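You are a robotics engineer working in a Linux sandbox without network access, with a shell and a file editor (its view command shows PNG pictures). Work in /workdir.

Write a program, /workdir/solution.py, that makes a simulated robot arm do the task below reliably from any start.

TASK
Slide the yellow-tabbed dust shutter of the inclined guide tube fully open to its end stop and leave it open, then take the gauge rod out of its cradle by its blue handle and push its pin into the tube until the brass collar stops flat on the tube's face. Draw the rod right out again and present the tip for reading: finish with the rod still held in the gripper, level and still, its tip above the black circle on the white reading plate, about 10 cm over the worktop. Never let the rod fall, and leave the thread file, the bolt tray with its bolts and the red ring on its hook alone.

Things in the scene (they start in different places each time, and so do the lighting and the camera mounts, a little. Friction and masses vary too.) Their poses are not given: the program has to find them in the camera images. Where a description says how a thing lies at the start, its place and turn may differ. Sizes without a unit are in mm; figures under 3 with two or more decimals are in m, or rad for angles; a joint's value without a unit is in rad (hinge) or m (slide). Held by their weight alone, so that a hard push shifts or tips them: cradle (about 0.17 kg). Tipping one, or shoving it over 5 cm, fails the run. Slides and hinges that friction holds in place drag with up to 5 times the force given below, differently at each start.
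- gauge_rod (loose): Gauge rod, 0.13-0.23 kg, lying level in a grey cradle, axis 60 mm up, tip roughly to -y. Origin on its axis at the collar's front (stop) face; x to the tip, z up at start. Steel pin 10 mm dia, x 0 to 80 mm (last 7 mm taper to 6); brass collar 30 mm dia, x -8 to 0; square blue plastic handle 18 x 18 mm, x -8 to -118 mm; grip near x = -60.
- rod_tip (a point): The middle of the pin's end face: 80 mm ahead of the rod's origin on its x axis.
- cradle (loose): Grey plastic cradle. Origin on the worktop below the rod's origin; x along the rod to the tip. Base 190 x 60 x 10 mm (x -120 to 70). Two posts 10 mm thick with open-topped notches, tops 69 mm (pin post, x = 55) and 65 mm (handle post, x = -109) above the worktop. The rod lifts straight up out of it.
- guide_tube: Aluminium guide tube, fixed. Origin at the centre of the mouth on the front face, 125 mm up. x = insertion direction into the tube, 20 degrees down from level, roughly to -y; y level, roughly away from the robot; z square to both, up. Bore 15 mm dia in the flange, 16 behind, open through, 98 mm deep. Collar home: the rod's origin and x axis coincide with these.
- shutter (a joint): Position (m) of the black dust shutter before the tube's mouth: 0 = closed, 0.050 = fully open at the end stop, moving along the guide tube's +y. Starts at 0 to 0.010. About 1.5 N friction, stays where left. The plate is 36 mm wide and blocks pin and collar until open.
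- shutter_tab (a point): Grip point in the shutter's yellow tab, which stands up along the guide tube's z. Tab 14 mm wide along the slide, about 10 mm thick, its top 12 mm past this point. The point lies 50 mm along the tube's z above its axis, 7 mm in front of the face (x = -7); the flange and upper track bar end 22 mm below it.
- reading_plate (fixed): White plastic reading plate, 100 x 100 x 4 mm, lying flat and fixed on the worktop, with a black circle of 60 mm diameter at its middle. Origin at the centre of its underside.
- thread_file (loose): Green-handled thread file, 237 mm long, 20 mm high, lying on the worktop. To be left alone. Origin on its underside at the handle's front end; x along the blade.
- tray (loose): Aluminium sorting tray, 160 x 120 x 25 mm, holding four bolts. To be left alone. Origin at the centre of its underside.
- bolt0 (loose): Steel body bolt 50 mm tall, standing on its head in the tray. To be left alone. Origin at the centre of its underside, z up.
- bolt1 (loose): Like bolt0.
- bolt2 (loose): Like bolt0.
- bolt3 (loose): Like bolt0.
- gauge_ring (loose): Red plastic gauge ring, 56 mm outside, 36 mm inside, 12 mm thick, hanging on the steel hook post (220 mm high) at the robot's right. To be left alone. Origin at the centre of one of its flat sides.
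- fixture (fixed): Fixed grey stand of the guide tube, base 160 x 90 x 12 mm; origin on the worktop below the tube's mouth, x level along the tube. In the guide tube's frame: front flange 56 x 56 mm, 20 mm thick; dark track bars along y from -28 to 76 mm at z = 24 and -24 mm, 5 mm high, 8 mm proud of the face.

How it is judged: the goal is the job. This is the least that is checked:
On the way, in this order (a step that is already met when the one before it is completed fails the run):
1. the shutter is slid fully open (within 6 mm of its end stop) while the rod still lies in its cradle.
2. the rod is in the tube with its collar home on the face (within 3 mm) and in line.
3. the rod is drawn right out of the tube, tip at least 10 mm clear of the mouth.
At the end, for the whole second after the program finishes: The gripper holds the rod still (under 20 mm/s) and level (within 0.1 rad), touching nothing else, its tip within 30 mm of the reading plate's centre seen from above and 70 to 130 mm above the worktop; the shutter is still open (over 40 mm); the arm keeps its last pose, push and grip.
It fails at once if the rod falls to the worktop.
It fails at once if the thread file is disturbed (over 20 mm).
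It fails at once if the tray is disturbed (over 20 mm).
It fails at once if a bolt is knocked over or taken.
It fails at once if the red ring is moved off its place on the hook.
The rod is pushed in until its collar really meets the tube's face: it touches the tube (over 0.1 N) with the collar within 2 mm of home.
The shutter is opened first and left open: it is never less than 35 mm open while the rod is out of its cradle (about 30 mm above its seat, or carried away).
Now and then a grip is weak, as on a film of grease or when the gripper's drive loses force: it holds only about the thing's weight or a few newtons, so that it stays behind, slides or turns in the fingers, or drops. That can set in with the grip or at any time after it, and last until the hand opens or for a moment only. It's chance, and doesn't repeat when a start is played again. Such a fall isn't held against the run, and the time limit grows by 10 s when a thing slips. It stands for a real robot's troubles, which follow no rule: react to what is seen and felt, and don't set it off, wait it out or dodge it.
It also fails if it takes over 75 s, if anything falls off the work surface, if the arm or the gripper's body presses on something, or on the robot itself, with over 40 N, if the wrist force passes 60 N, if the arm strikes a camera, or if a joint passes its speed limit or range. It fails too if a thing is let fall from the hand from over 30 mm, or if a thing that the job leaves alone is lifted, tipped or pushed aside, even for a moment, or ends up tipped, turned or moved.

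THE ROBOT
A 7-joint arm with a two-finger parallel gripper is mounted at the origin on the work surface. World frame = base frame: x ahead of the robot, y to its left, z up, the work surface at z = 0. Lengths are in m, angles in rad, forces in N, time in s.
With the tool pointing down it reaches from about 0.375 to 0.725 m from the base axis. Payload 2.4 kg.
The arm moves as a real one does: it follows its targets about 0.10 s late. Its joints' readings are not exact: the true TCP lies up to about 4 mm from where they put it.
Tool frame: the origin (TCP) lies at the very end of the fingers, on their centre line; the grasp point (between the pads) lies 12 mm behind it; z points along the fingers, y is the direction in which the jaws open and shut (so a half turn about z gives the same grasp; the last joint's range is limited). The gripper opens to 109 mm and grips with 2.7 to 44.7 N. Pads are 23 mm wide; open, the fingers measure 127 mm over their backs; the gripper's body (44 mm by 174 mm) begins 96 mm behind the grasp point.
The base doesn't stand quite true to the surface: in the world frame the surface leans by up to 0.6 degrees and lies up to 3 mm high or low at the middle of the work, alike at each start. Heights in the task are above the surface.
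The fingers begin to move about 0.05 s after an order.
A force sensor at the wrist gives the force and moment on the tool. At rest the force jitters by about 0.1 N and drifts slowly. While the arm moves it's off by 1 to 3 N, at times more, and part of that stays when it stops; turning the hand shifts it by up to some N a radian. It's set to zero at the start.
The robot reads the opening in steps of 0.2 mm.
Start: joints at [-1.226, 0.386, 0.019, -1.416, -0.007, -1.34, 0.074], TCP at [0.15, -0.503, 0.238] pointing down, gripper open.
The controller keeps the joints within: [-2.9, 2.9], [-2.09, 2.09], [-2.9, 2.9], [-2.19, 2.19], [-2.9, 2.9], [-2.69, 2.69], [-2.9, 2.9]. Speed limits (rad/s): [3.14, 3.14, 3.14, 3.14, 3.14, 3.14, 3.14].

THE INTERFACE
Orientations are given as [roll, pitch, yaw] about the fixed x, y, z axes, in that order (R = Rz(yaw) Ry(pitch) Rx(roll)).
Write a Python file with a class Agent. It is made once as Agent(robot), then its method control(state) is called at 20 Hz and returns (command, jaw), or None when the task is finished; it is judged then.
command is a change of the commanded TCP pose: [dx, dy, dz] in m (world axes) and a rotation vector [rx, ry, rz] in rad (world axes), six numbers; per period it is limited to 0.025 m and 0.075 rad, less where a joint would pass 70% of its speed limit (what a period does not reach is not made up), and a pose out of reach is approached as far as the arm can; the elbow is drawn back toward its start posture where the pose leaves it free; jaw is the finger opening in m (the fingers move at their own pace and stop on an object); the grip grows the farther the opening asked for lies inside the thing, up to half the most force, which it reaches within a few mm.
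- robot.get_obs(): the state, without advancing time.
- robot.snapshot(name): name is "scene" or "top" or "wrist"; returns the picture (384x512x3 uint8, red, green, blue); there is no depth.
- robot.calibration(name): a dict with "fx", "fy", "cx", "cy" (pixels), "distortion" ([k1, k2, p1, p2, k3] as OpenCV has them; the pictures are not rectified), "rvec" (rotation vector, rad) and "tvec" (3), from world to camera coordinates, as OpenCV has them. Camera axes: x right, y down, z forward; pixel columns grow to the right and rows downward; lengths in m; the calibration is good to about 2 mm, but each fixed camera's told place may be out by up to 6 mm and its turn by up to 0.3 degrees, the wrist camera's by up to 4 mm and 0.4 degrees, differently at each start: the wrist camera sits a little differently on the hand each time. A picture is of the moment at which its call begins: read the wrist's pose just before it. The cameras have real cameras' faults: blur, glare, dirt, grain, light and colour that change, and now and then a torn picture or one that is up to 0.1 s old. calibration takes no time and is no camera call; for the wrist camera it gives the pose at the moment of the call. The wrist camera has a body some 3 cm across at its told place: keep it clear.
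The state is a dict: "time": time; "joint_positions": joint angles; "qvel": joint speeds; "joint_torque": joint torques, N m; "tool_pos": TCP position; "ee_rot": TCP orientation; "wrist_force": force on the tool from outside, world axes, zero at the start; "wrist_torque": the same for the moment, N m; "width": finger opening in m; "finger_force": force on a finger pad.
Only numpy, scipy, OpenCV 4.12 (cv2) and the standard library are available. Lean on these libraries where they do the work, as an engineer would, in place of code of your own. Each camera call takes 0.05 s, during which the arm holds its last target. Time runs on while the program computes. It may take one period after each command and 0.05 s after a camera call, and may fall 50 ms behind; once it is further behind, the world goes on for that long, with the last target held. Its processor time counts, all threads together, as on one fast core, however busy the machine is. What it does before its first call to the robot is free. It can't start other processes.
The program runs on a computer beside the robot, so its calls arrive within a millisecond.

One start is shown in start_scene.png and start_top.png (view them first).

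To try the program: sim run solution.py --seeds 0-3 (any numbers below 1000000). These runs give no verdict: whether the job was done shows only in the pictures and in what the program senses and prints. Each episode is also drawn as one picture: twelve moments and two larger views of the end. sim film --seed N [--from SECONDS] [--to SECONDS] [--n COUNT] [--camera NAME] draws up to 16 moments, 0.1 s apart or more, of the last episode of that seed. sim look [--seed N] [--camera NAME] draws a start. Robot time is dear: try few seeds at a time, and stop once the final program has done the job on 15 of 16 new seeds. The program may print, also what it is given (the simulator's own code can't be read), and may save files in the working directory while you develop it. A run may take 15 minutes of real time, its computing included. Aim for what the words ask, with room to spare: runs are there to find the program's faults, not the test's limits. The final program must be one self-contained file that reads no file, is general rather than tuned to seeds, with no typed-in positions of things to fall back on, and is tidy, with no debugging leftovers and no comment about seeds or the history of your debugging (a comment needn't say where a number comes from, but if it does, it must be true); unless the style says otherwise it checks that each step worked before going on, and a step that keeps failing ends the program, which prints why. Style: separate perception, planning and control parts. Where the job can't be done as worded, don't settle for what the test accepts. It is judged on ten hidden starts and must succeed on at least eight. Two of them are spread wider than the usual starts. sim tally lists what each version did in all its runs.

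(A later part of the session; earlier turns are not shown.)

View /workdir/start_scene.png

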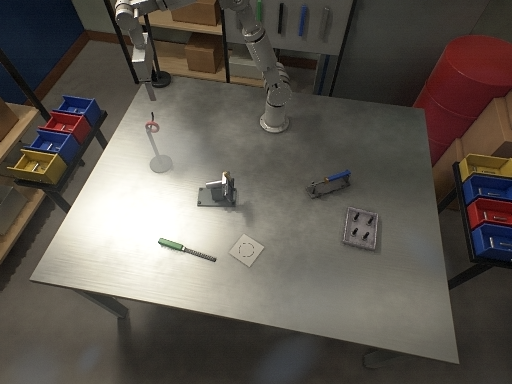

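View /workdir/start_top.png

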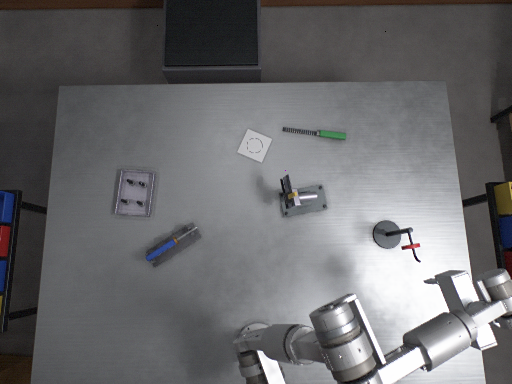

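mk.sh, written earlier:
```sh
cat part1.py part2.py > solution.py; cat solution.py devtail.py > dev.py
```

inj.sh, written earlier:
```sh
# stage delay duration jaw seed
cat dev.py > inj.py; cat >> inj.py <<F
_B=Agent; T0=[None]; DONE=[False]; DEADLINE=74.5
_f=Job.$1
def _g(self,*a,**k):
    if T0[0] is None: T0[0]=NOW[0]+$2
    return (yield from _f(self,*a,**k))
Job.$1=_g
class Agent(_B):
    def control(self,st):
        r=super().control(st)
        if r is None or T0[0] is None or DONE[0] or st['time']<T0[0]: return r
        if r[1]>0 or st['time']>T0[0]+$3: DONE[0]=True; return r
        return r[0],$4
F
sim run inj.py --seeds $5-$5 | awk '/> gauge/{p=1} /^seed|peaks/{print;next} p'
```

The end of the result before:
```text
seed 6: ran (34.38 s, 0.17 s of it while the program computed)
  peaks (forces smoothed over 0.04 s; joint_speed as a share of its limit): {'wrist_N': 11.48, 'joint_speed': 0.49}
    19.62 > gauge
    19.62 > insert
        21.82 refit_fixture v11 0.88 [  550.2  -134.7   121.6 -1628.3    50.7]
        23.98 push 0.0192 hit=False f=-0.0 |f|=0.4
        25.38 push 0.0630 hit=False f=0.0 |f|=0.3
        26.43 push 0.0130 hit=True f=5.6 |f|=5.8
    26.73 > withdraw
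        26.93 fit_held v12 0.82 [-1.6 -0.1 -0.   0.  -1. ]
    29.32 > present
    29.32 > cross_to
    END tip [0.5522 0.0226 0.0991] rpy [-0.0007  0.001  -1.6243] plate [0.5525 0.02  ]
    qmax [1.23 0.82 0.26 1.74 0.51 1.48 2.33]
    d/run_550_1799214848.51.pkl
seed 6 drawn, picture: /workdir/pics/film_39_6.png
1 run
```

```bash
cd /workdir; python3 tr.py - 20.3 21.5 4 | awk '{print $1,$(NF-3),$(NF-2),$(NF-1),$NF}'; sh inj.sh insert 1.0 99 0.01792 6
```

```text
20.32 w 17.9 ff 22.3
20.52 w 17.9 ff 22.3
20.73 w 17.9 ff 22.3
20.93 w 17.9 ff 10.1
21.12 w 17.9 ff 10.1
21.32 w 17.9 ff 10.1
seed 6: ran (75.81 s, 2.16 s of it while the program computed)
  peaks (forces smoothed over 0.04 s; joint_speed as a share of its limit): {'wrist_N': 11.48, 'joint_speed': 0.49}
    19.62 > gauge
    19.62 > insert
        21.88 fit_held v10 0.00 [ 0.3  0.  -0.  -0.   1.5]
        21.88 fit_held v11 0.00 [-0.   0.1  0.   0.   1.6]
    The rod has slipped; recovering.
    21.88 > recover
        22.77 fit_held v12 0.96 [  1.6  -0.1  -1.8 914.4   1.7]
    22.77 > swing_level
        27.31 push 0.0830 hit=False f=0.4 |f|=0.6
        31.26 fit_held v13 0.89 [  2.9  -0.2  -5.5 -30.1   2.1]
    31.26 > trial_lift
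        32.12 fit_held v14 0.83 [-1.1 -0.  -0.   0.  -0.3]
    33.33 > remeasure_grip
    33.33 > cross_to
        35.02 fit_held v15 0.78 [ -5.1  -0.   -5.6 451.   -0.5]
    35.80 > gauge
    35.80 > insert
        37.65 fit_held v17 0.00 [-0.2  0.1 -0.   0.   2.1]
        37.65 fit_held v18 0.00 [-0.  0. -0.  0.  2.]
    The rod has slipped; recovering.
    37.65 > recover
        38.55 fit_held v19 0.91 [   5.8   -0.2   -8.4 1091.7    0.4]
    38.55 > swing_level
        42.52 push 0.0830 hit=False f=-0.2 |f|=0.4
        46.42 fit_held v20 0.71 [ 3.3 -0.1 -6.  64.7  1.2]
    46.42 > trial_lift
        47.25 fit_held v21 0.60 [-1.2 -0.  -0.   0.   0.4]
    48.45 > remeasure_grip
    48.45 > cross_to
        50.10 fit_held v22 0.51 [-27.7   0.2  -0.  251.7   1.9]
    The rod has slipped; recovering.
    50.10 > recover
        51.26 fit_held v23 0.58 [ -7.3   0.1  -5.  904.2  -0.8]
    51.26 > swing_level
        55.77 push 0.0830 hit=False f=1.6 |f|=1.7
        59.62 fit_held v24 0.62 [  6.9   0.   -4.8 203.9  -1.5]
    59.62 > trial_lift
        60.48 fit_held v25 0.54 [-1.7  0.1 -0.  -0.   0.5]
        60.48 fit_held v26 0.56 [-1.7  0.1 -0.  -0.   0.8]
    61.38 > lay_down
    62.62 > release
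    63.58 > fetch
    63.58 > approach_rod
        64.47 fit_rod v27 0.97 [ -0.1  -0.8  -7.1 -13.4  13.9]
        66.01 fit_rod v28 0.90 [  0.6  -0.2   3.  -47.1  -2.4]
    68.31 > grip
        68.66 fit_held v29 0.84 [ 1.1 -0.2  0.1 -0.9  3.6]
    68.66 > trial_lift
    70.71 > fly_to
    72.26 > remeasure_grip
    72.26 > cross_to
        73.46 fit_held v31 0.85 [ 0.6 -0.  -1.1 -6.3  1.1]
    74.21 > gauge
    74.21 > insert
    END tip [0.5514 0.0551 0.0959] rpy [-0.0017  0.3428 -1.6217] plate [0.5525 0.02  ]
    qmax [1.23 1.02 0.26 1.74 0.51 1.85 2.45]
    d/run_549_1799214946.54.pkl
seed 6 drawn, picture: /workdir/pics/film_40_6.png
1 run
```

```bash
cd /workdir; python3 - <<'E'
s=open('part2.py').read()
def rep(a,b):
    global s
    assert a in s,a
    s=s.replace(a,b)
rep('''    def step(self, goal):''','''    @property
    def squeezing(self):
        return self.state["finger_force"] > 15

    def step(self, goal):''')
rep('''        self.gauged = False
''','''        self.slips = 0  # since the fingers last closed
        self.gauged = False
''')
rep('''        self.held = None
        if 0.015''','''        self.held, self.slips = None, 0
        if 0.015''')
rep('''    def trial_lift(self):''','''    def trial_lift(self, height):''')
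rep('''raised(start, 0.010))
        if (yield from self.is_steady()):''','''raised(start, height))
        yield from self.arm.wait(0.2)
        if (yield from self.is_steady()) and self.arm.squeezing:''')
rep("(yield from self.trial_lift()):\n                yield from arm.move(at_least(arm.goal, CARRY_HEIGHT))\n                fell","(yield from self.trial_lift(0.011)):\n                yield from arm.move(at_least(arm.goal, CARRY_HEIGHT))\n                fell")
rep("if droop(self.held) > 0.2 or not (yield","if self.slips or not arm.squeezing or not (yield")
a=s.index("    def swing_level"); b=s.index("class Agent")
s=s[:a]+'''    def find_rod_in_hand(self):
        """Update the rod's pose in the hand after a slip; gives whether the camera made it out."""
        yield from self.arm.settle()
        if self.arm.empty:
            raise Slip
        usual = inv(hand([GRIP_X, 0, -GRIP_SINK], lean=GRIP_LEAN))
        seen = self.eyes.search_held(self.eyes.look(frames=3), usual, np.radians(np.arange(-32, 97, 8)))
        hanging = inv(self.arm.tool) @ pose(grasp_point(self.arm.tool), pitch=np.pi / 2, yaw=heading(self.arm.tool))
        self.held = hanging @ shift(x=-GRIP_X) if seen is None else seen
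        return seen is not None

    def swing_back(self):
        """Stand the drooping rod's tip on the plate and lower the hand in an arc, so that it swings back."""
        arm = self.arm
        floor = pose([*self.plate, self.surface + PLATE_TOP], yaw=self.free_heading())
        end_slope = 0.4
        end_lean = GRIP_LEAN - end_slope
        lean = np.clip(GRIP_LEAN + droop(self.held) - 1.1, end_lean, 0.8)

        def tip_from_grasp():
            tool = hand([0, 0, 0], lean=lean)
            return transform(tool @ self.held, [PIN_LENGTH, 0, 0])

        def over_plate(height):
            return floor @ hand([-tip_from_grasp()[0], 0, height], lean=lean)

        yield from self.go(over_plate(0.2), "the reading plate", tolerance=0.01, speed=0.15)
        seen = yield from self.find_rod_in_hand()
        ahead, _, up = tip_from_grasp()
        gap = 0.015 if seen else 0.06
        yield from arm.move(over_plate(gap - up), 0.12)
        zero = yield from arm.tare()
        yield from arm.push(-UP, gap + 0.004, 0.03, zero, 3)
        height = grasp_point(inv(floor) @ arm.goal)[2]
        length, slope = np.hypot(ahead, height), np.arctan2(height, ahead)
        path = [floor @ hand(length * np.array([-np.cos(angle), 0, np.sin(angle)]), lean=tilt)
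                for angle, tilt in np.linspace([slope, lean], [min(end_slope, slope), end_lean], 50)]
        yield from arm.press_along(path, zero, 9)

    def lay_down(self):
        """Lower a rod whose tip rests on the plate until it lies there, and let go to get a fresh grip."""
        arm = self.arm
        point, yaw = grasp_point(arm.goal), heading(arm.goal)
        yield from arm.move_guarded(hand([*point[:2], self.surface + 0.021], yaw, GRIP_LEAN - 0.1), 0.04, 12)
        self.resting = pose(grasp_point(arm.goal), yaw=yaw) @ shift(x=-GRIP_X)
        yield from self.release()
        yield from arm.move(raised(arm.goal, 0.04))

    def recover(self):
        """Get back to a known grip, or to an open hand from which the rod is fetched again."""
        arm = self.arm
        if self.held is None or arm.empty:
            self.held = self.resting = None
            return
        self.slips += 1
        yield from arm.move(at_least(arm.goal, CARRY_HEIGHT))
        seen = yield from self.find_rod_in_hand()
        worn = self.slips > 1 or not arm.squeezing
        if worn or not seen or droop(self.held) > 0.5:
            yield from self.swing_back()
            if worn or not (yield from self.find_rod_in_hand()) or not (yield from self.trial_lift(0.02)):
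                yield from self.lay_down()
                return
        yield from self.remeasure_grip()


'''+s[b:]
rep("worn = self.slips > 1 or not arm.squeezing\n        if worn or","failing = self.slips > 1 or not arm.squeezing\n        if failing or")
rep("if worn or not (yield","if failing or not (yield")
open('part2.py','w').write(s)
E
sh mk.sh; sh inj.sh insert 1.0 0.25 0.01805 7;  sh inj.sh insert 1.3 0.5 0.024 8
```

```text
seed 7: ran (61.51 s, 0.96 s of it while the program computed)
  peaks (forces smoothed over 0.04 s; joint_speed as a share of its limit): {'wrist_N': 24.79, 'joint_speed': 0.46}
    21.32 > gauge
    21.32 > insert
    The rod has slipped; recovering.
    23.52 > recover
    23.52 > fetch
    23.52 > find_fallen_rod
    24.68 > approach_rod
    24.68 > fly_to
        27.32 fit_rod v13 0.95 [  0.2  -1.   -4.2 -27.9  -8. ]
        28.81 fit_rod v14 0.95 [   0.1   -0.     2.5 -117.2   -5.6]
    30.81 > grip
        31.16 fit_held v15 0.00 [-0.2 -0.  -0.   0.4 -4.7]
    The grip did not hold; taking the rod again.
    31.16 > release
    32.31 > approach_rod
        34.16 fit_rod v16 0.99 [ 0.   0.8 -3.7 20.3 -5.4]
        35.81 fit_rod v17 0.90 [  0.5   0.    3.6 -35.9  -6.9]
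    37.76 > grip
        38.11 fit_held v18 0.84 [-2.8  0.1 -0.3  1.5 -4.2]
    38.11 > trial_lift
    40.51 > fly_to
    42.71 > remeasure_grip
    42.71 > cross_to
        44.51 fit_held v20 0.86 [ 0.   0.2 -0.7 -9.4  5.5]
    45.26 > gauge
    45.26 > insert
        47.31 refit_fixture v23 0.93 [  614.3   -83.3   122.  -1698.6    50.6]
        50.56 push 0.0169 hit=False f=0.4 |f|=0.6
        51.96 push 0.0630 hit=False f=0.1 |f|=0.7
        53.16 push 0.0130 hit=True f=5.5 |f|=6.1
    53.46 > withdraw
        53.66 fit_held v24 0.82 [-1.4 -0.1  0.   0.  -1.4]
    56.06 > present
    56.06 > cross_to
    END tip [0.6148 0.135  0.0999] rpy [-0.0003 -0.0001 -1.4368] plate [0.615 0.135]
    qmax [1.23 0.94 0.27 1.71 0.5  1.85 2.51]
    d/run_614_1799215070.87.pkl
seed 7 drawn, picture: /workdir/pics/film_41_7.png
1 run
seed 8: ran (51.59 s, 0.64 s of it while the program computed)
  peaks (forces smoothed over 0.04 s; joint_speed as a share of its limit): {'wrist_N': 11.1, 'joint_speed': 0.59}
    19.65 > gauge
    19.65 > insert
    The rod has slipped; recovering.
    22.00 > recover
    22.00 > fetch
    22.00 > find_fallen_rod
    23.05 > approach_rod
        25.15 fit_rod v13 0.97 [-0.5  1.5 -7.3 -2.8 11. ]
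        26.79 fit_rod v14 0.89 [  0.4  -0.    2.7 -49.6  -1.4]
    28.54 > grip
        28.89 fit_held v15 0.88 [ 1.2 -0.3  0.1 -1.  -2.3]
    28.89 > trial_lift
    31.14 > fly_to
    33.64 > remeasure_grip
    33.64 > cross_to
        34.94 fit_held v17 0.90 [  0.2  -0.   -1.4 -23.6   1. ]
    35.69 > gauge
    35.69 > insert
        37.99 refit_fixture v20 0.85 [  443.8  -217.9   122.4 -1422.5    50.5]
        40.29 push 0.0200 hit=False f=-0.1 |f|=0.4
        41.74 push 0.0630 hit=False f=1.0 |f|=3.5
        42.54 push 0.0130 hit=True f=6.3 |f|=6.4
    42.84 > withdraw
        43.04 fit_held v21 0.96 [-0.9 -0.  -0.   0.  -1.4]
    45.39 > present
    45.39 > cross_to
    END tip [0.6323 0.0599 0.1003] rpy [-0.0004 -0.0002 -1.4225] plate [0.6325 0.06  ]
    qmax [1.23 0.87 0.29 1.91 0.54 1.58 2.51]
    d/run_443_1799215128.27.pkl
seed 8 drawn, picture: /workdir/pics/film_42_8.png
1 run
```

```bash
cd /workdir; python3 sheet.py d/run_614* 13 14 15 18; python3 tr.py d/run_614* 29.5 31.5 2;  python3 tr.py d/run_614* 36.5 38.5 2
```

View /workdir/m.png

```text
29.51 p [-131.26  -20.46 -160.26] e [-5.71 -1.26  7.57] [-13.25  29.58  -2.79] F [-0.7   0.34 -0.32] M(tool,cNm) [  0.9  -28.61   0.64] w 40.0 ff 0.0
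29.61 p [-130.75  -21.41 -168.26] e [-5.59 -2.21  0.6 ] [-8.94 11.62  3.69] F [-0.16 -0.39 -0.31] M(tool,cNm) [  0.7  -29.44   0.57] w 40.0 ff 0.0
29.71 p [-131.1   -21.54 -170.8 ] e [-5.94 -2.35 -1.94] [-8.84  3.23  9.55] F [-4.65 -3.33  4.43] M(tool,cNm) [-27.4  -51.7   -2.42] w 40.0 ff 3.1
29.81 p [-131.07  -21.52 -170.79] e [-5.91 -2.33 -1.92] [-7.15  2.36  8.71] F [-5.65 -4.26  4.36] M(tool,cNm) [-36.16 -68.91  -4.55] w 40.0 ff 3.2
29.91 p [-131.06  -21.51 -170.78] e [-5.9  -2.32 -1.92] [-6.84  2.42  8.46] F [-5.57 -4.36  4.32] M(tool,cNm) [-37.85 -74.22  -5.5 ] w 40.0 ff 3.2
30.01 p [-131.06  -21.51 -170.78] e [-0.61 -0.24 -0.2 ] [-0.7   0.25  0.87] F [-5.61 -4.17  4.46] M(tool,cNm) [-38.09 -74.34  -5.18] w 40.0 ff 3.2
30.11 p [-131.02  -21.48 -170.77] e [-5.25 -2.05 -1.71] [-5.76  2.3   7.25] F [-6.12 -4.73  4.19] M(tool,cNm) [-42.03 -82.47  -5.23] w 40.0 ff 3.2
30.21 p [-130.82  -21.42 -170.86] e [-5.67 -2.23 -2.  ] [-5.57  3.05  6.98] F [-11.22  -7.29   7.35] M(tool,cNm) [ -61.45 -131.43   -9.51] w 40.0 ff 5.6
30.31 p [-130.76  -21.4  -170.86] e [-5.6  -2.2  -1.99] [-4.8   3.31  6.15] F [-12.25  -8.06   7.79] M(tool,cNm) [ -67.97 -145.16   -9.3 ] w 40.0 ff 5.9
30.41 p [-130.76  -21.4  -170.85] e [-0.58 -0.23 -0.21] [-0.48  0.35  0.62] F [-12.21  -7.9    7.67] M(tool,cNm) [ -68.43 -145.35  -10.03] w 40.0 ff 5.8
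30.51 p [-130.74  -21.39 -170.85] e [-5.   -1.97 -1.79] [-4.09  3.06  5.29] F [-12.6   -8.16   7.94] M(tool,cNm) [ -71.09 -151.89  -10.07] w 40.0 ff 5.9
30.61 p [-130.53  -21.31 -170.91] e [-5.37 -2.11 -2.05] [-4.23  4.34  4.76] F [-17.74 -11.1   10.7 ] M(tool,cNm) [ -95.28 -208.94  -12.37] w 40.0 ff 8.2
30.71 p [-130.43  -21.23 -170.9 ] e [-5.27 -2.04 -2.04] [-3.86  4.64  4.06] F [-18.87 -12.07  11.32] M(tool,cNm) [-108.64 -218.28  -12.01] w 40.0 ff 8.7
30.81 p [-130.43  -21.24 -170.9 ] e [0. 0. 0.] [0. 0. 0.] F [-18.82 -12.15  11.23] M(tool,cNm) [-109.73 -220.21  -12.38] w 40.0 ff 8.6
30.91 p [-129.11  -19.46 -170.27] e [1.32 1.78 0.63] [ 2.97 -1.63  1.85] F [-12.19  -6.61   8.43] M(tool,cNm) [ -65.35 -125.86  -10.21] w 36.8 ff 6.8
31.01 p [-122.66  -16.74 -167.49] e [7.77 4.49 3.42] [11.69 -6.97 -6.53] F [-2.16 -1.6   2.03] M(tool,cNm) [-25.75 -39.96  -0.22] w 24.1 ff 1.5
31.11 p [-120.62  -16.14 -166.85] e [9.81 5.09 4.05] [10.98 -8.13 -7.51] F [-8.32 -3.61  5.93] M(tool,cNm) [-26.54 -74.24  -0.07] w 17.9 ff 24.4
31.36 p [-120.61  -16.14 -166.84] e [9.82 5.1  4.06] [10.91 -7.96 -7.53] F [-8.28 -3.59  5.28] M(tool,cNm) [-25.03 -80.81  -0.14] w 17.9 ff 24.3
31.46 p [-119.39  -14.59 -166.27] e [11.04  6.64  4.63] [15.86 -8.21 -8.93] F [-3.36  1.83  1.89] M(tool,cNm) [ 48.27 -24.99   1.23] w 26.9 ff 1.7
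36.51 p [-130.63  -18.96 -155.9 ] e [-5.41 -0.94  9.17] [-6.63 10.14  1.53] F [-0.31 -0.55 -0.03] M(tool,cNm) [  0.65 -34.82   0.21] w 40.0 ff 0.0
36.61 p [-127.8   -19.16 -163.88] e [-3.47 -1.14  3.69] [-5.2   5.16  1.69] F [ 0.18 -0.69 -0.71] M(tool,cNm) [  0.06 -36.32   0.07] w 40.0 ff 0.0
36.71 p [-126.57  -19.21 -168.14] e [-2.28 -1.19 -0.45] [-3.88  1.28  2.52] F [-0.31 -0.46 -0.76] M(tool,cNm) [ -0.25 -32.54   0.33] w 40.0 ff 0.3
36.81 p [-126.63  -19.2  -168.2 ] e [-2.34 -1.18 -0.51] [-2.21 -1.94  3.38] F [-0.03 -0.72  1.85] M(tool,cNm) [-14.65  -1.92  -0.78] w 40.0 ff 1.0
36.91 p [-126.57  -19.15 -168.22] e [-2.28 -1.13 -0.53] [-2.7  -1.8   3.72] F [-1.17 -1.42  1.95] M(tool,cNm) [-21.18 -15.36   0.1 ] w 40.0 ff 1.3
37.01 p [-126.56  -19.15 -168.22] e [-2.28 -1.13 -0.53] [-2.62 -1.75  3.61] F [-1.28 -1.37  2.2 ] M(tool,cNm) [-22.49 -15.95  -0.28] w 40.0 ff 1.4
37.11 p [-126.57  -19.16 -168.22] e [-1.81 -0.9  -0.42] [-1.97 -1.43  2.8 ] F [-0.66 -1.21  2.18] M(tool,cNm) [-20.57 -12.8   -0.04] w 40.0 ff 1.3
37.21 p [-126.33  -19.04 -168.33] e [-2.04 -1.02 -0.64] [-2.97 -0.54  3.19] F [-5.51 -4.15  5.11] M(tool,cNm) [-49.9  -55.58  -2.73] w 40.0 ff 3.4
37.31 p [-126.25  -19.01 -168.44] e [-1.97 -0.99 -0.75] [-3.22 -0.    2.88] F [-8.06 -5.87  7.89] M(tool,cNm) [-72.13 -51.94  -3.96] w 40.0 ff 5.2
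37.41 p [-126.25  -19.01 -168.45] e [-0.41 -0.21 -0.16] [-0.67 -0.01  0.59] F [-7.86 -5.72  8.1 ] M(tool,cNm) [-72.28 -44.21  -3.96] w 40.0 ff 5.3
37.51 p [-126.22  -19.   -168.47] e [-1.93 -0.98 -0.78] [-3.03  0.19  2.56] F [-8.53 -6.39  8.66] M(tool,cNm) [-79.52 -50.04  -5.08] w 40.0 ff 5.7
37.61 p [-126.14  -18.97 -168.51] e [-1.85 -0.95 -0.82] [-2.64  0.93  1.82] F [-10.93  -8.25  10.21] M(tool,cNm) [-102.63  -70.58   -8.56] w 40.0 ff 6.9
37.71 p [-126.14  -18.96 -168.51] e [-1.85 -0.94 -0.82] [-2.4   1.04  1.62] F [-10.96  -8.3   10.42] M(tool,cNm) [-107.93  -70.73   -9.47] w 40.0 ff 7.0
37.81 p [-126.14  -18.97 -168.52] e [ 0.  0. -0.] [ 0.03 -0.02 -0.03] F [-10.94  -8.3   10.35] M(tool,cNm) [-108.57  -65.65   -9.61] w 40.0 ff 7.0
37.91 p [-125.02  -17.53 -167.9 ] e [1.13 1.44 0.62] [ 2.75 -0.58  0.43] F [-5.04 -2.92  7.1 ] M(tool,cNm) [-40.95 -10.15  -3.29] w 31.0 ff 4.0
38.01 p [-123.48  -16.96 -167.28] e [2.67 2.01 1.24] [ 3.84 -1.09 -1.43] F [-3.69 -0.97  5.67] M(tool,cNm) [-44.89  -4.44  -5.55] w 17.9 ff 23.4
38.11 p [-123.42  -16.98 -167.28] e [2.81 1.99 1.  ] [ 3.99 -0.78 -1.94] F [-5.39 -2.96  6.47] M(tool,cNm) [-39.75 -12.96  -2.69] w 17.9 ff 23.4
38.36 p [-123.42  -16.98 -167.28] e [ 4.1   1.99 -2.57] [ 4.01 -0.78 -1.96] F [-5.33 -3.14  6.59] M(tool,cNm) [-39.92 -13.84  -2.81] w 17.9 ff 23.4
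38.46 p [-123.48  -16.97 -167.18] e [ 5.88  1.99 -7.5 ] [ 3.46 -0.03 -1.68] F [-2.39 -2.05  2.43] M(tool,cNm) [-29.52 -33.23  -2.06] w 17.9 ff 22.6
```

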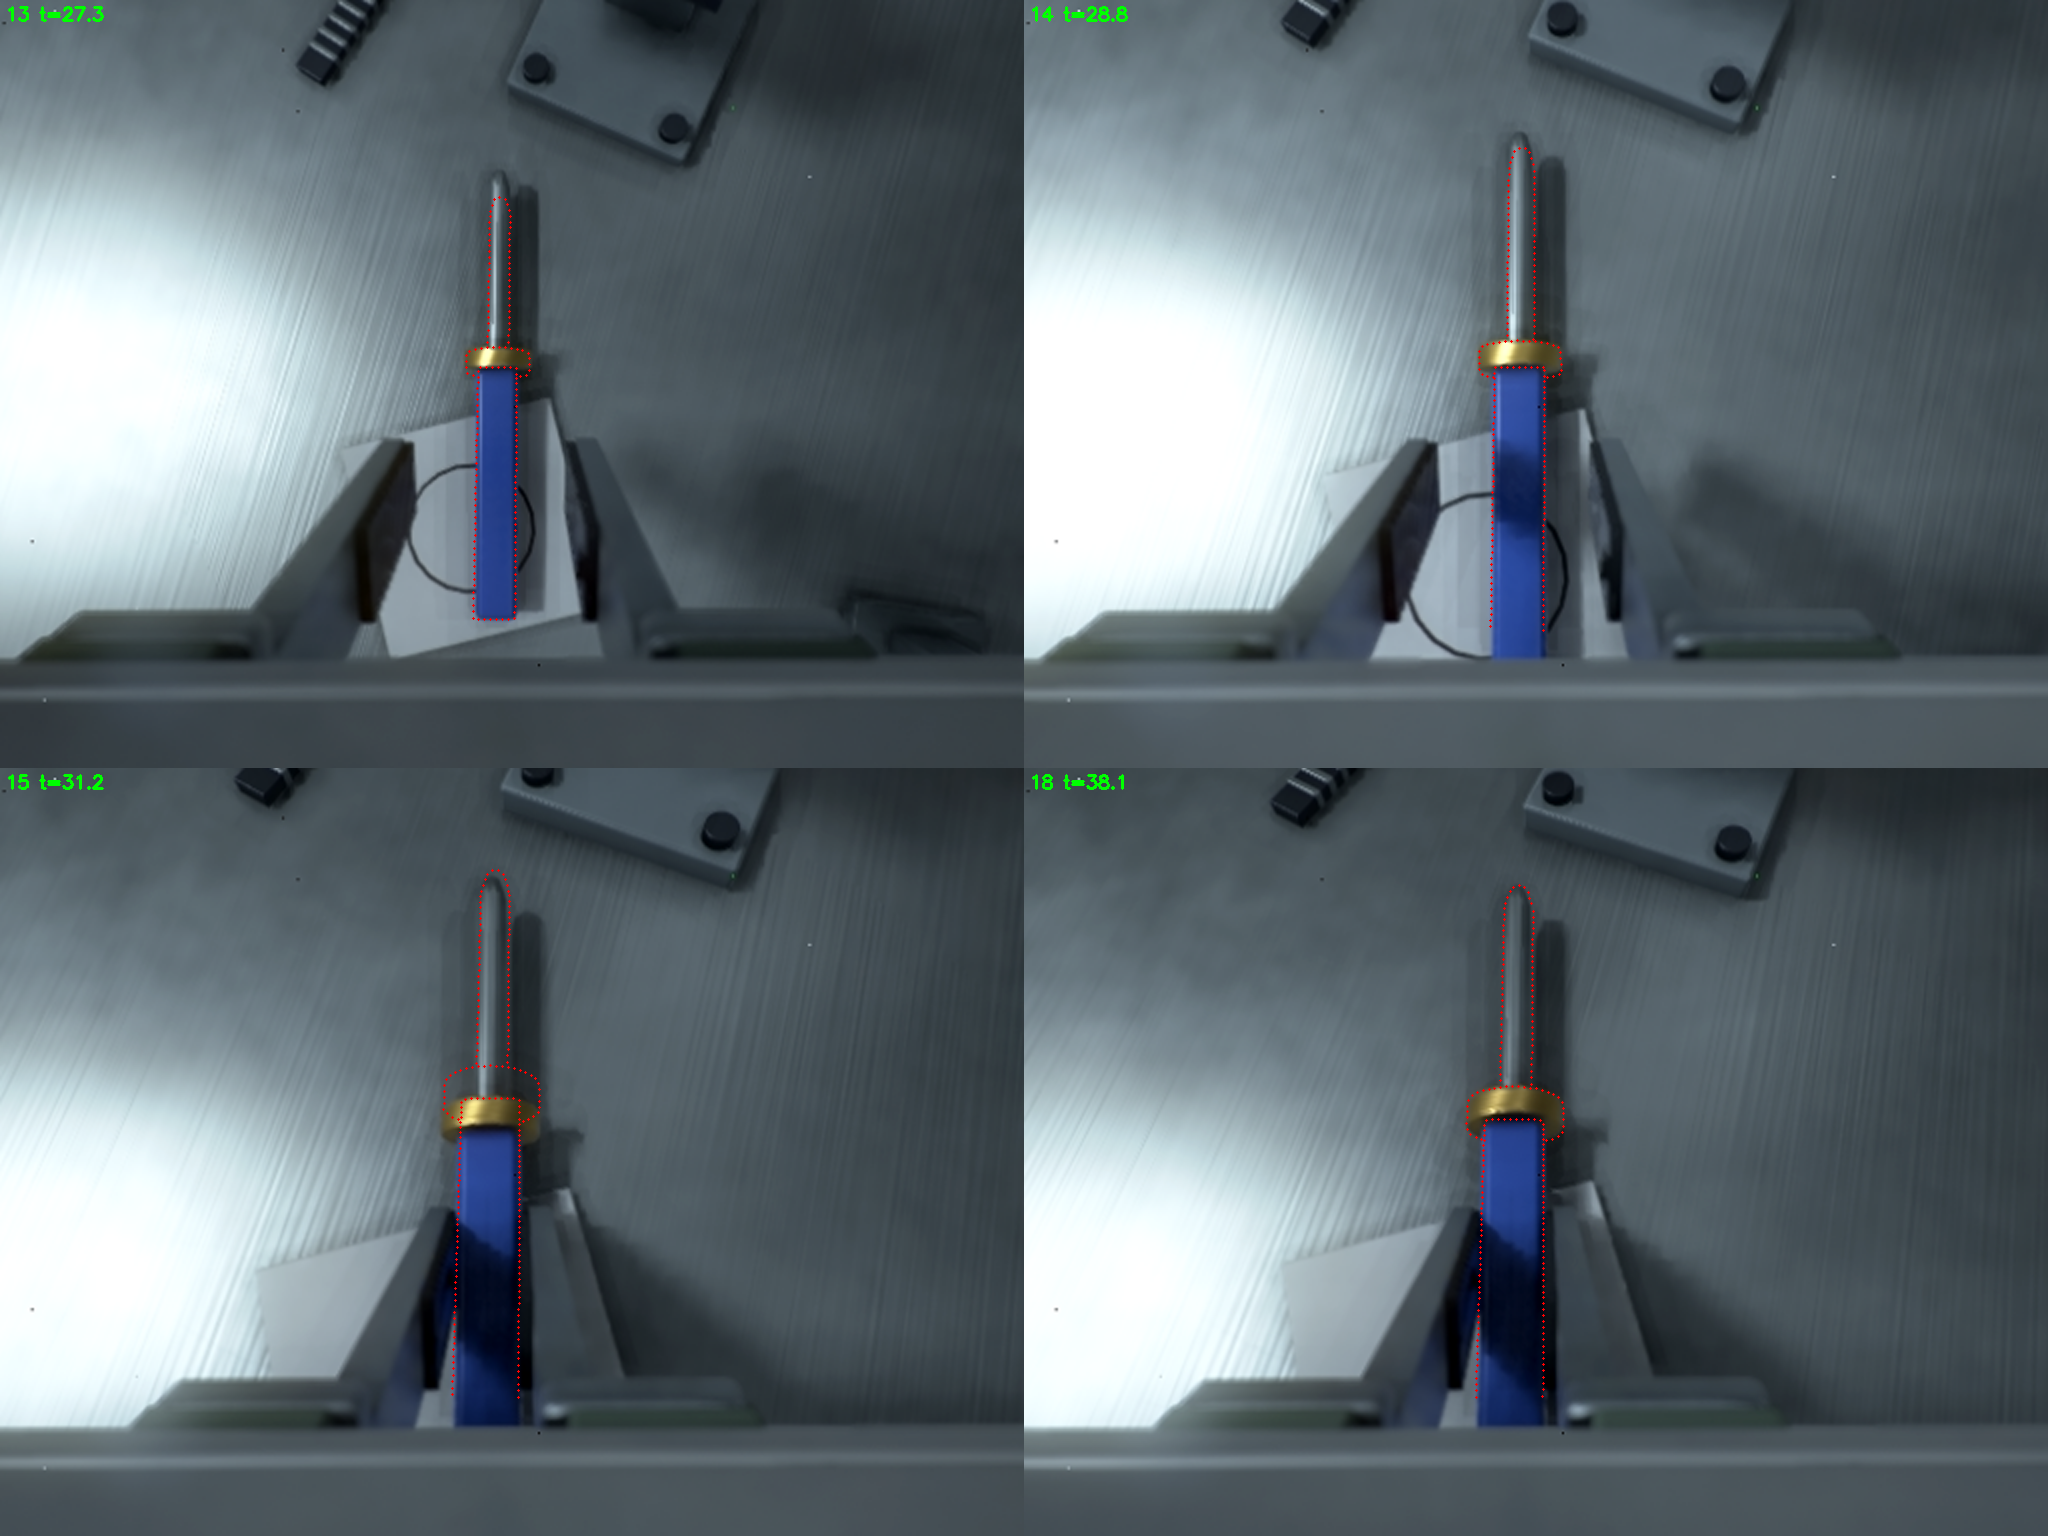

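```bash
cd /workdir; python3 - <<'E'
s=open('part2.py').read()
def rep(a,b):
    global s
    assert a in s,a
    s=s.replace(a,b)
rep('''        """Move unless the force changes by more than limit; then stay there and give False."""
        zero = yield from self.tare()
        arrived = yield from self.move(target, speed, lambda: norm(self.force - zero) > limit)
        if not arrived:
            yield from self.move(self.tool)
        return arrived
''','''        """Move unless the force changes by more than limit; then ease off and give False."""
        def touching():
            return norm(self.force - zero) > limit

        zero = yield from self.tare()
        if (yield from self.move(target, speed, touching)):
            yield from self.wait(0.2)
            if not touching():
                return True
        yield from self.move(shift(z=1.5 * MM) @ self.tool)
        return False
''')
rep('''    """The TCP pose for gripping the handle, with the finger ends kept off the worktop."""''','''    """The TCP pose for gripping the handle, with the finger ends kept off the worktop and the plate."""''')
rep("surface + 0.003 + 0.013","surface + PLATE_TOP + 0.002 + 0.013")
rep('''            if (yield from arm.move_guarded(grasp, 0.06, 6)):
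                yield from arm.reach(grasp, 0.0015)
''','''            if (yield from arm.move_guarded(grasp, 0.05, 4)) and not self.loose:
                yield from arm.reach(grasp, 0.0015)
            yield from arm.settle()
''')
rep('''        expected = inv(arm.tool) @ rod
        yield from arm.set_jaw(SHUT)
''','''        yield from arm.set_jaw(SHUT)
        expected = inv(arm.tool) @ rod
''')
rep(".rod(self.surface + LYING_HEIGHT)",".rod(self.surface + LYING_HEIGHT)")
open('part2.py','w').write(s)
s=open('part1.py').read()
a=s.index("        middle = transform(rough, [HANDLE_MIDDLE"); b=s.index("    def find_rod_in_tube")
s=s[:a]+'''        if loose:
            height = self.surface + LYING_HEIGHT
            trials = [([height], [LYING_PITCH]), (height + np.linspace(0.012, 0.048, 4), np.linspace(-0.4, 0.4, 5))]
        else:
            trials = [([rough[2, 3]], [0])]
        best, best_share = None, self.GOOD
        for heights, pitches in trials:
            middle = transform(rough, [HANDLE_MIDDLE, 0, 0])
            x, pixels = search(view, scene, list(itertools.product(heights, pitches, np.linspace(-0.2, 0.2, 7))), 45)
            middle = view.slide_level(np.r_[middle[:2], x[0]], pixels)
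            rod, share = self.fit_rod([view], moved(x), loose)
            if share > best_share:
                best, best_share = rod, share
            if share > 0.85:
                break
        return best

'''+s[b:]
rep('''"""The pose of a resting rod near a rough one, or None. A loose rod need not lie level."""''','''"""A resting rod's pose near a rough one, and the share found. A loose rod need not lie level."""''')
rep("[0.01, 0.01, 0.01, 0.1, 0.1] if loose","[0.01, 0.01, 0.005, 0.04, 0.1] if loose")
rep('''(10, 6, 4, 3, 2))
        return moved(x) if share > self.GOOD else None

    def find_rod(''','''(10, 6, 4, 3, 2))
        return moved(x), share

    def find_rod(''')
rep("LYING_HEIGHT = 0.012  # of the rod's axis when it lies on the worktop\n","LYING_HEIGHT = 0.012  # of the handle's middle when the rod lies on its collar and its end\nLYING_PITCH = -0.053\n")
rep('''    @property
    def shutter(self):''','''    @property
    def surface(self):
        """The worktop's height as the arm reads it."""
        return self.fixture[2] - TUBE_HEIGHT

    @property
    def shutter(self):''')
open('part1.py','w').write(s)
s=open('part2.py').read()
rep('''    @property
    def surface(self):
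        """The worktop's height as the arm reads it."""
        return self.eyes.tube[2, 3] - TUBE_HEIGHT

''','')
s=s.replace("self.surface","self.eyes.surface")
rep('''                rod = eyes.fit_rod([far, eyes.look()], rod, self.loose)
                if rod is None:''','''                rod, share = eyes.fit_rod([far, eyes.look()], rod, self.loose)
                if share < eyes.GOOD:''')
open('part2.py','w').write(s)
E
sh mk.sh; sh inj.sh insert 1.0 0.6 0.01796 9;  sh inj.sh present 0.5 99 0.01796 10
```

```text
seed 9: ran (55.58 s, 1.28 s of it while the program computed)
  peaks (forces smoothed over 0.04 s; joint_speed as a share of its limit): {'wrist_N': 11.68, 'joint_speed': 0.5}
    21.40 > gauge
    21.40 > insert
        23.40 fit_held v10 0.00 [-0.  -0.2  0.   0.  -0.4]
        23.40 fit_held v11 0.00 [-0.  -0.2 -0.   0.  -0.6]
    The rod has slipped; recovering.
    23.40 > recover
    24.10 > find_rod_in_hand
        24.30 fit_held v12 0.83 [   4.2    0.    -0.6 1263.8    0. ]
    24.30 > swing_back
    26.57 > find_rod_in_hand
        26.93 fit_held v13 0.94 [   4.2    0.    -0.6 1274.2   -0.3]
        29.02 push 0.0190 hit=False f=0.2 |f|=0.4
    31.52 > find_rod_in_hand
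        31.82 fit_held v14 0.86 [ 6.9 -0.1 -2.  -9.7  0.4]
    31.82 > trial_lift
    33.11 > remeasure_grip
    33.11 > cross_to
        34.86 fit_held v16 0.91 [ 0.1  0.  -0.4 13.6 -0.6]
    35.62 > gauge
    35.62 > insert
        37.97 refit_fixture v19 0.85 [  537.6   -93.3   122.  -1429.4    50.9]
        40.87 push 0.0208 hit=False f=-0.1 |f|=0.3
        42.27 push 0.0630 hit=False f=0.6 |f|=2.0
        43.12 push 0.0130 hit=True f=5.8 |f|=6.3
    43.42 > withdraw
    43.42 > regrip_in_tube
        43.42 find_rod_in_tube v20 0.96 [  0.3  -0.1  -1.8 -68.3  -2.4]
    Taking a new grip with the rod in the tube.
    43.42 > release
        44.82 find_rod_in_tube v21 0.93 [ -1.6  -0.5  -3.7 -75.9  11.8]
    45.67 > grip
        46.02 fit_held v22 0.84 [ 0.1 -0.4 -0.2 -0.1  2. ]
    48.42 > remeasure_grip
    48.42 > cross_to
        50.07 fit_held v25 0.89 [  1.2   0.1  -3.7 -30.4  -1.5]
    51.03 > present
    51.03 > cross_to
    END tip [0.6649 0.0365 0.0997] rpy [-0.0005  0.0003 -1.4269] plate [0.665 0.035]
    qmax [1.23 1.02 0.32 1.68 0.52 1.73 2.39]
    d/run_537_1799215234.10.pkl
seed 9 drawn, picture: /workdir/pics/film_43_9.png
1 run
seed 10: ran (58.13 s, 0.83 s of it while the program computed)
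  peaks (forces smoothed over 0.04 s; joint_speed as a share of its limit): {'wrist_N': 12.8, 'joint_speed': 0.48}
    20.67 > gauge
    20.67 > insert
        23.07 refit_fixture v11 0.83 [  549.4  -226.4   122.  -1740.8    50.5]
        25.42 push 0.0192 hit=False f=0.1 |f|=0.2
        26.87 push 0.0630 hit=False f=-0.6 |f|=0.7
        27.82 push 0.0130 hit=True f=5.2 |f|=5.3
    28.12 > withdraw
        28.32 fit_held v12 0.92 [-1.5  0.  -0.   0.   1.6]
    30.72 > present
    30.72 > cross_to
        33.22 fit_held v15 0.00 [ 1.4  0.1  0.  -0.  -0.4]
        33.22 fit_held v16 0.00 [ 1.5  0.1  0.  -0.  -0.1]
    The rod has slipped; recovering.
    33.22 > recover
    34.17 > find_rod_in_hand
        34.52 fit_held v17 0.88 [   8.4   -0.    -1.1 1746.    -0.7]
    34.52 > swing_back
    36.26 > find_rod_in_hand
        36.51 fit_held v18 0.91 [   7.3   -0.2   -1.6 1750.4   -1.4]
        38.42 push 0.0190 hit=False f=0.7 |f|=0.9
    40.92 > lay_down
    42.17 > release
    43.12 > fetch
    43.12 > approach_rod
        44.02 fit_rod v19 1.00 [ 0.4 -0.1 -3.3 -6.8 -6.6]
        45.17 fit_rod v20 0.94 [ 0.3 -0.1  0.9 -9.  -0.7]
    46.62 > grip
        46.98 fit_held v21 0.93 [ 0.6 -0.1 -0.2  1.1 -0.5]
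    46.98 > trial_lift
    49.17 > fly_to
    50.98 > remeasure_grip
    50.98 > cross_to
        52.48 fit_held v23 0.93 [ 0.9  0.  -2.8 -8.7  0.9]
    53.33 > present
    53.33 > cross_to
    END tip [ 0.6673 -0.0128  0.0996] rpy [-0.0001  0.0001 -1.4767] plate [ 0.6675 -0.015 ]
    qmax [1.23 0.92 0.29 1.55 0.73 1.82 2.52]
    d/run_549_1799215295.23.pkl
seed 10 drawn, picture: /workdir/pics/film_44_10.png
1 run
```

```bash
cd /workdir; sim film --seed 10 --from 31 --to 48 --n 12 --camera scene; python3 sheet.py d/run_549_17992152* 17 18 19 23;
```

View /workdir/m.png

```text
picture: /workdir/pics/part_1_10.png
```

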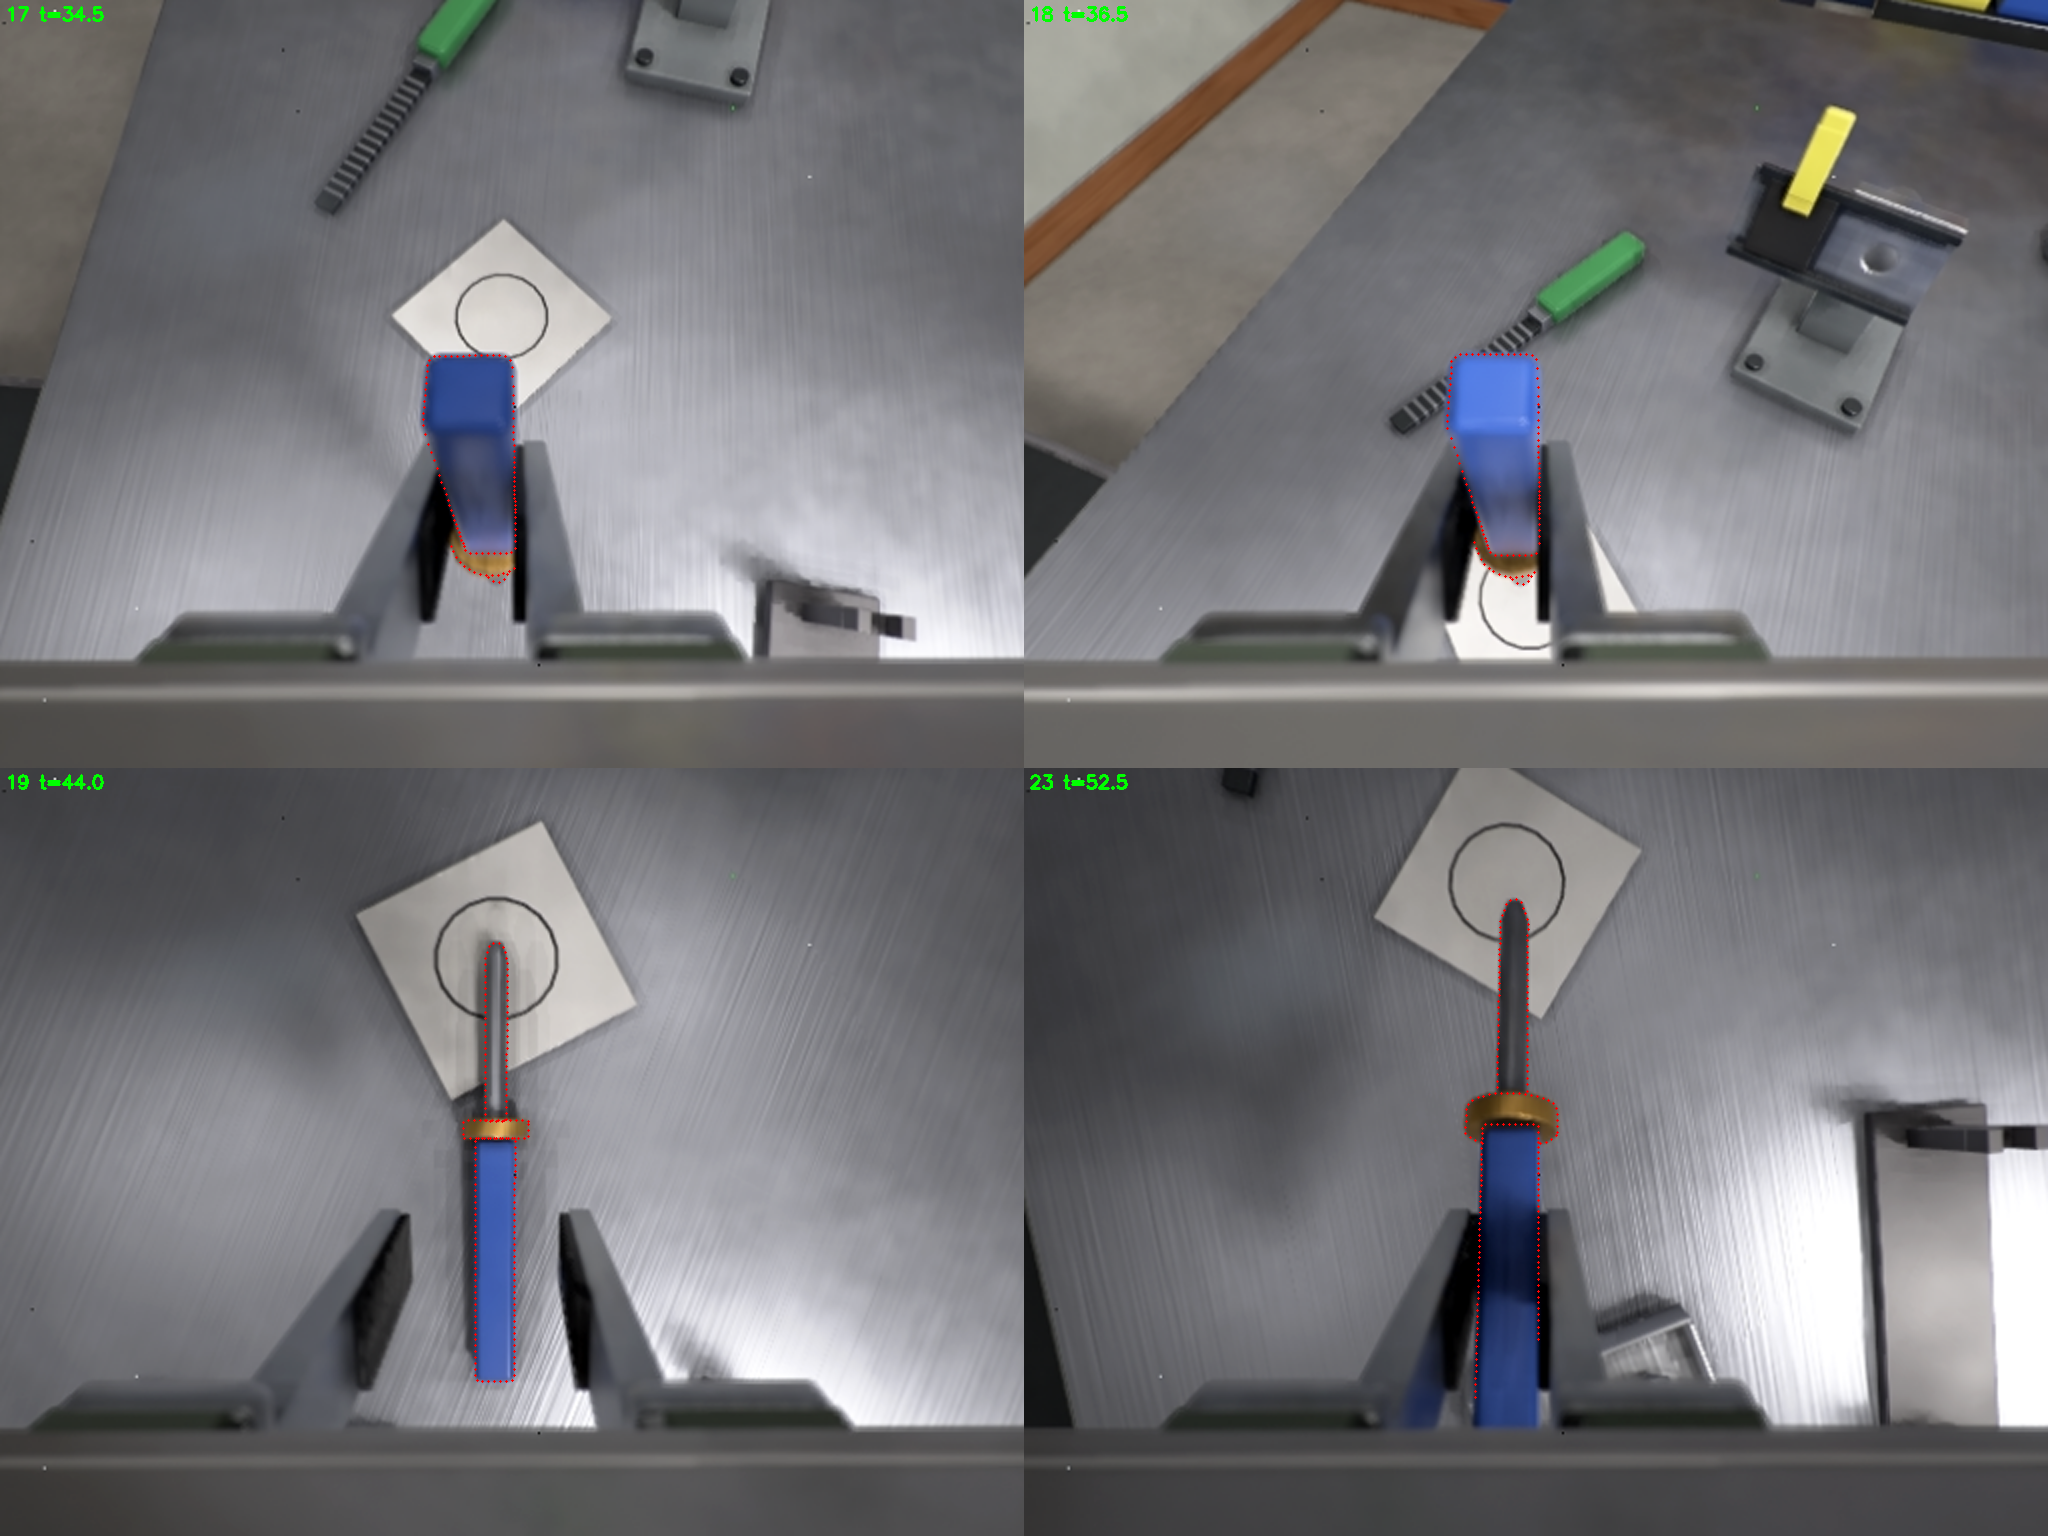

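```bash
cd /workdir; python3 - <<'E'
s=open('part2.py').read()
def rep(a,b):
    global s
    assert a in s,a
    s=s.replace(a,b)
rep("CARRY_HEIGHT = 0.18\n","CARRY_HEIGHT = 0.20  # even a hanging rod clears the cradle\n")
rep("np.arange(-32, 97, 8)","np.arange(-32, 121, 8)")
rep("raised(target, 0.04))\n        yield from self.check_hold()","raised(target, 0.08))\n        yield from self.check_hold()")
rep("if self.slips or not arm.squeezing or not (yield","if droop(self.held) > 0.2 or not arm.squeezing or not (yield")
rep('''                self.resting = None if self.loose else self.resting
''','''                if self.loose or attempt:
                    self.resting, self.loose = None, True
''')
rep("for height in (0.10, 0.12, 0.09, 0.11, 0.10):","for attempt, height in enumerate((0.10, 0.12, 0.09, 0.11, 0.10)):")
rep('''self.loose, True, None
''','''self.loose, True, None
                yield from self.check_hold()
''')
rep('''        if pressing and abs(depth) < 0.0025:
            return True
        # With a weak grip the face pushes the rod back through the fingers.
        slide = eyes.slide_in_hand(eyes.look(frames=3), self.held, list(np.arange(-0.015, MM, 0.003)))
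        return slide < -0.003 and abs(depth + slide) < 0.0025
''','''        if pressing and abs(depth) < 0.0025 and (yield from self.is_steady()):
            return True
        # With a weak grip the face pushes the rod back through the fingers.
        slide = eyes.slide_in_hand(eyes.look(frames=3), self.held, list(np.arange(-0.015, MM, 0.003)))
        return slide < -0.0025 and abs(depth + slide) < 0.003
''')
rep('''                yield from self.present()
                return
''','''                yield from self.present()
                return self.report()
''')
rep('''    # ---- Moving about ----
''','''    def report(self):
        rod = self.arm.tool @ self.held
        tip = transform(rod, [PIN_LENGTH, 0, 0])
        print(f"Done: shutter {self.eyes.shutter / MM:.1f} mm open, tube gauged, "
              f"tip {norm(tip[:2] - self.plate) / MM:.0f} mm off the circle's centre and "
              f"{(tip[2] - self.eyes.surface) / MM:.0f} mm up, rod {abs(rod[2, 0]):.3f} rad off level.")

    # ---- Moving about ----
''')
open('part2.py','w').write(s)
E
sh mk.sh; sed -i 's/\/> gauge\//\/> trial_lift\//' inj.sh; sh inj.sh trial_lift 1.45 0.5 0.022 11;  sh inj.sh insert 5.0 99 0.018 12
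```

```text
seed 11: ran (50.83 s, 0.88 s of it while the program computed)
  peaks (forces smoothed over 0.04 s; joint_speed as a share of its limit): {'wrist_N': 10.58, 'joint_speed': 0.49}
    18.27 > trial_lift
    The rod has slipped; recovering.
    20.68 > recover
    20.68 > fetch
    20.68 > find_fallen_rod
    21.52 > approach_rod
        23.38 fit_rod v13 0.58 [ -2.1   0.7  18.2 -10.4  23.8]
        23.38 fit_rod v13 0.95 [ 0.3  0.  -3.  -6.2 15.7]
        24.95 fit_rod v14 0.90 [ 0.   0.1  0.1 -1.3 -1.2]
    26.35 > grip
        26.70 fit_held v15 0.83 [ 0.  -0.4  0.1 -0.4 -2.7]
    26.70 > trial_lift
    29.10 > fly_to
    31.60 > remeasure_grip
    31.60 > cross_to
        33.10 fit_held v18 0.88 [-0.6 -0.1  1.3  5.6 -0.5]
    34.02 > gauge
    34.02 > insert
        36.33 refit_fixture v21 0.78 [  533.9  -264.9   121.6 -1802.     50.4]
        38.48 push 0.0194 hit=False f=-0.3 |f|=0.4
        39.92 push 0.0630 hit=False f=-0.6 |f|=0.8
        40.83 push 0.0130 hit=True f=5.5 |f|=6.9
    41.33 > withdraw
    44.08 > present
    44.08 > cross_to
    Done: shutter 50.4 mm open, tube gauged, tip 3 mm off the circle's centre and 103 mm up, rod 0.000 rad off level.
    END tip [0.6846 0.035  0.0991] rpy [-0.0008 -0.0001 -1.5363] plate [0.685  0.0325]
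    qmax [1.23 1.05 0.17 1.78 0.51 1.78 2.4 ]
    d/run_533_1799215388.07.pkl
seed 11 drawn, picture: /workdir/pics/film_45_11.png
1 run
seed 12: ran (74.85 s, 1.55 s of it while the program computed)
  peaks (forces smoothed over 0.04 s; joint_speed as a share of its limit): {'wrist_N': 12.04, 'joint_speed': 0.53}
    18.32 > trial_lift
    20.73 > gauge
    20.73 > insert
        23.32 refit_fixture v12 0.81 [  474.8  -236.1   121.2 -1721.3    50.4]
        25.88 push 0.0203 hit=False f=-0.1 |f|=0.2
        27.32 push 0.0630 hit=False f=0.8 |f|=2.2
        28.62 push 0.0130 hit=False f=0.6 |f|=1.9
        28.93 fit_held v13 0.00 [ 0.   0.3  0.   0.  -0.5]
    28.93 > withdraw
    28.93 > regrip_in_tube
        28.93 find_rod_in_tube v14 0.26 [ -37.5    0.8   -2.4 -124.9  -19.1]
        30.02 fit_held v15 0.00 [-0.  -0.3 -0.  -0.   0.1]
        30.02 fit_held v16 0.00 [-0.  -0.5 -0.  -0.   0. ]
    30.02 > regrip_in_tube
        30.02 find_rod_in_tube v17 0.00 [ -46.    -1.5   -2.6 -157.1   -4. ]
    The rod has slipped; recovering.
    32.02 > recover
    32.62 > find_rod_in_hand
        32.83 fit_held v18 0.00 [ 47.4  -0.2  -0.3 466.   -2.4]
    32.83 > swing_back
    34.72 > find_rod_in_hand
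        35.02 fit_held v19 0.00 [-12.1  -0.4  -3.3 916.   -0.7]
        38.51 push 0.0640 hit=False f=0.4 |f|=0.5
    41.01 > lay_down
    42.16 > release
    43.11 > fetch
    43.11 > approach_rod
        44.01 fit_rod v20 0.00 [ 5.6 -3.3  0.8 -5.9  3.7]
        44.01 fit_rod v20 0.00 [  2.6   7.4  -0.6   0.1 -81.6]
    44.01 > find_fallen_rod
    45.98 > approach_rod
    45.98 > fly_to
        48.77 fit_rod v24 1.00 [-1.4  0.5 -0.8  8.2  8. ]
        50.02 fit_rod v25 0.93 [ 0.2 -0.2 -0.1  3.6 -0.2]
    51.42 > grip
        51.77 fit_held v26 0.77 [ 0.5 -0.1 -0.1  0.5 -2.7]
    51.77 > trial_lift
    54.27 > fly_to
    56.48 > remeasure_grip
    56.48 > cross_to
        57.77 fit_held v29 0.92 [ 0.5 -0.  -0.8  6.   2.5]
    58.55 > gauge
    58.55 > insert
        60.40 refit_fixture v32 0.85 [  474.7  -236.    121.4 -1723.9    50.3]
        63.30 push 0.0210 hit=False f=-0.0 |f|=0.1
        64.70 push 0.0630 hit=False f=0.2 |f|=0.4
        65.55 push 0.0130 hit=True f=6.4 |f|=6.5
    66.05 > withdraw
        66.30 fit_held v34 0.86 [-2.2  0.  -0.  -0.  -0.3]
    68.65 > present
    68.65 > cross_to
    Done: shutter 50.3 mm open, tube gauged, tip 0 mm off the circle's centre and 103 mm up, rod 0.000 rad off level.
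    END tip [ 0.5347 -0.0675  0.0992] rpy [-0.0005 -0.0002 -1.7237] plate [ 0.535  -0.0675]
    qmax [1.23 0.88 0.25 1.77 0.53 1.69 2.48]
    d/run_474_1799215471.60.pkl
seed 12 drawn, picture: /workdir/pics/film_46_12.png
1 run
```

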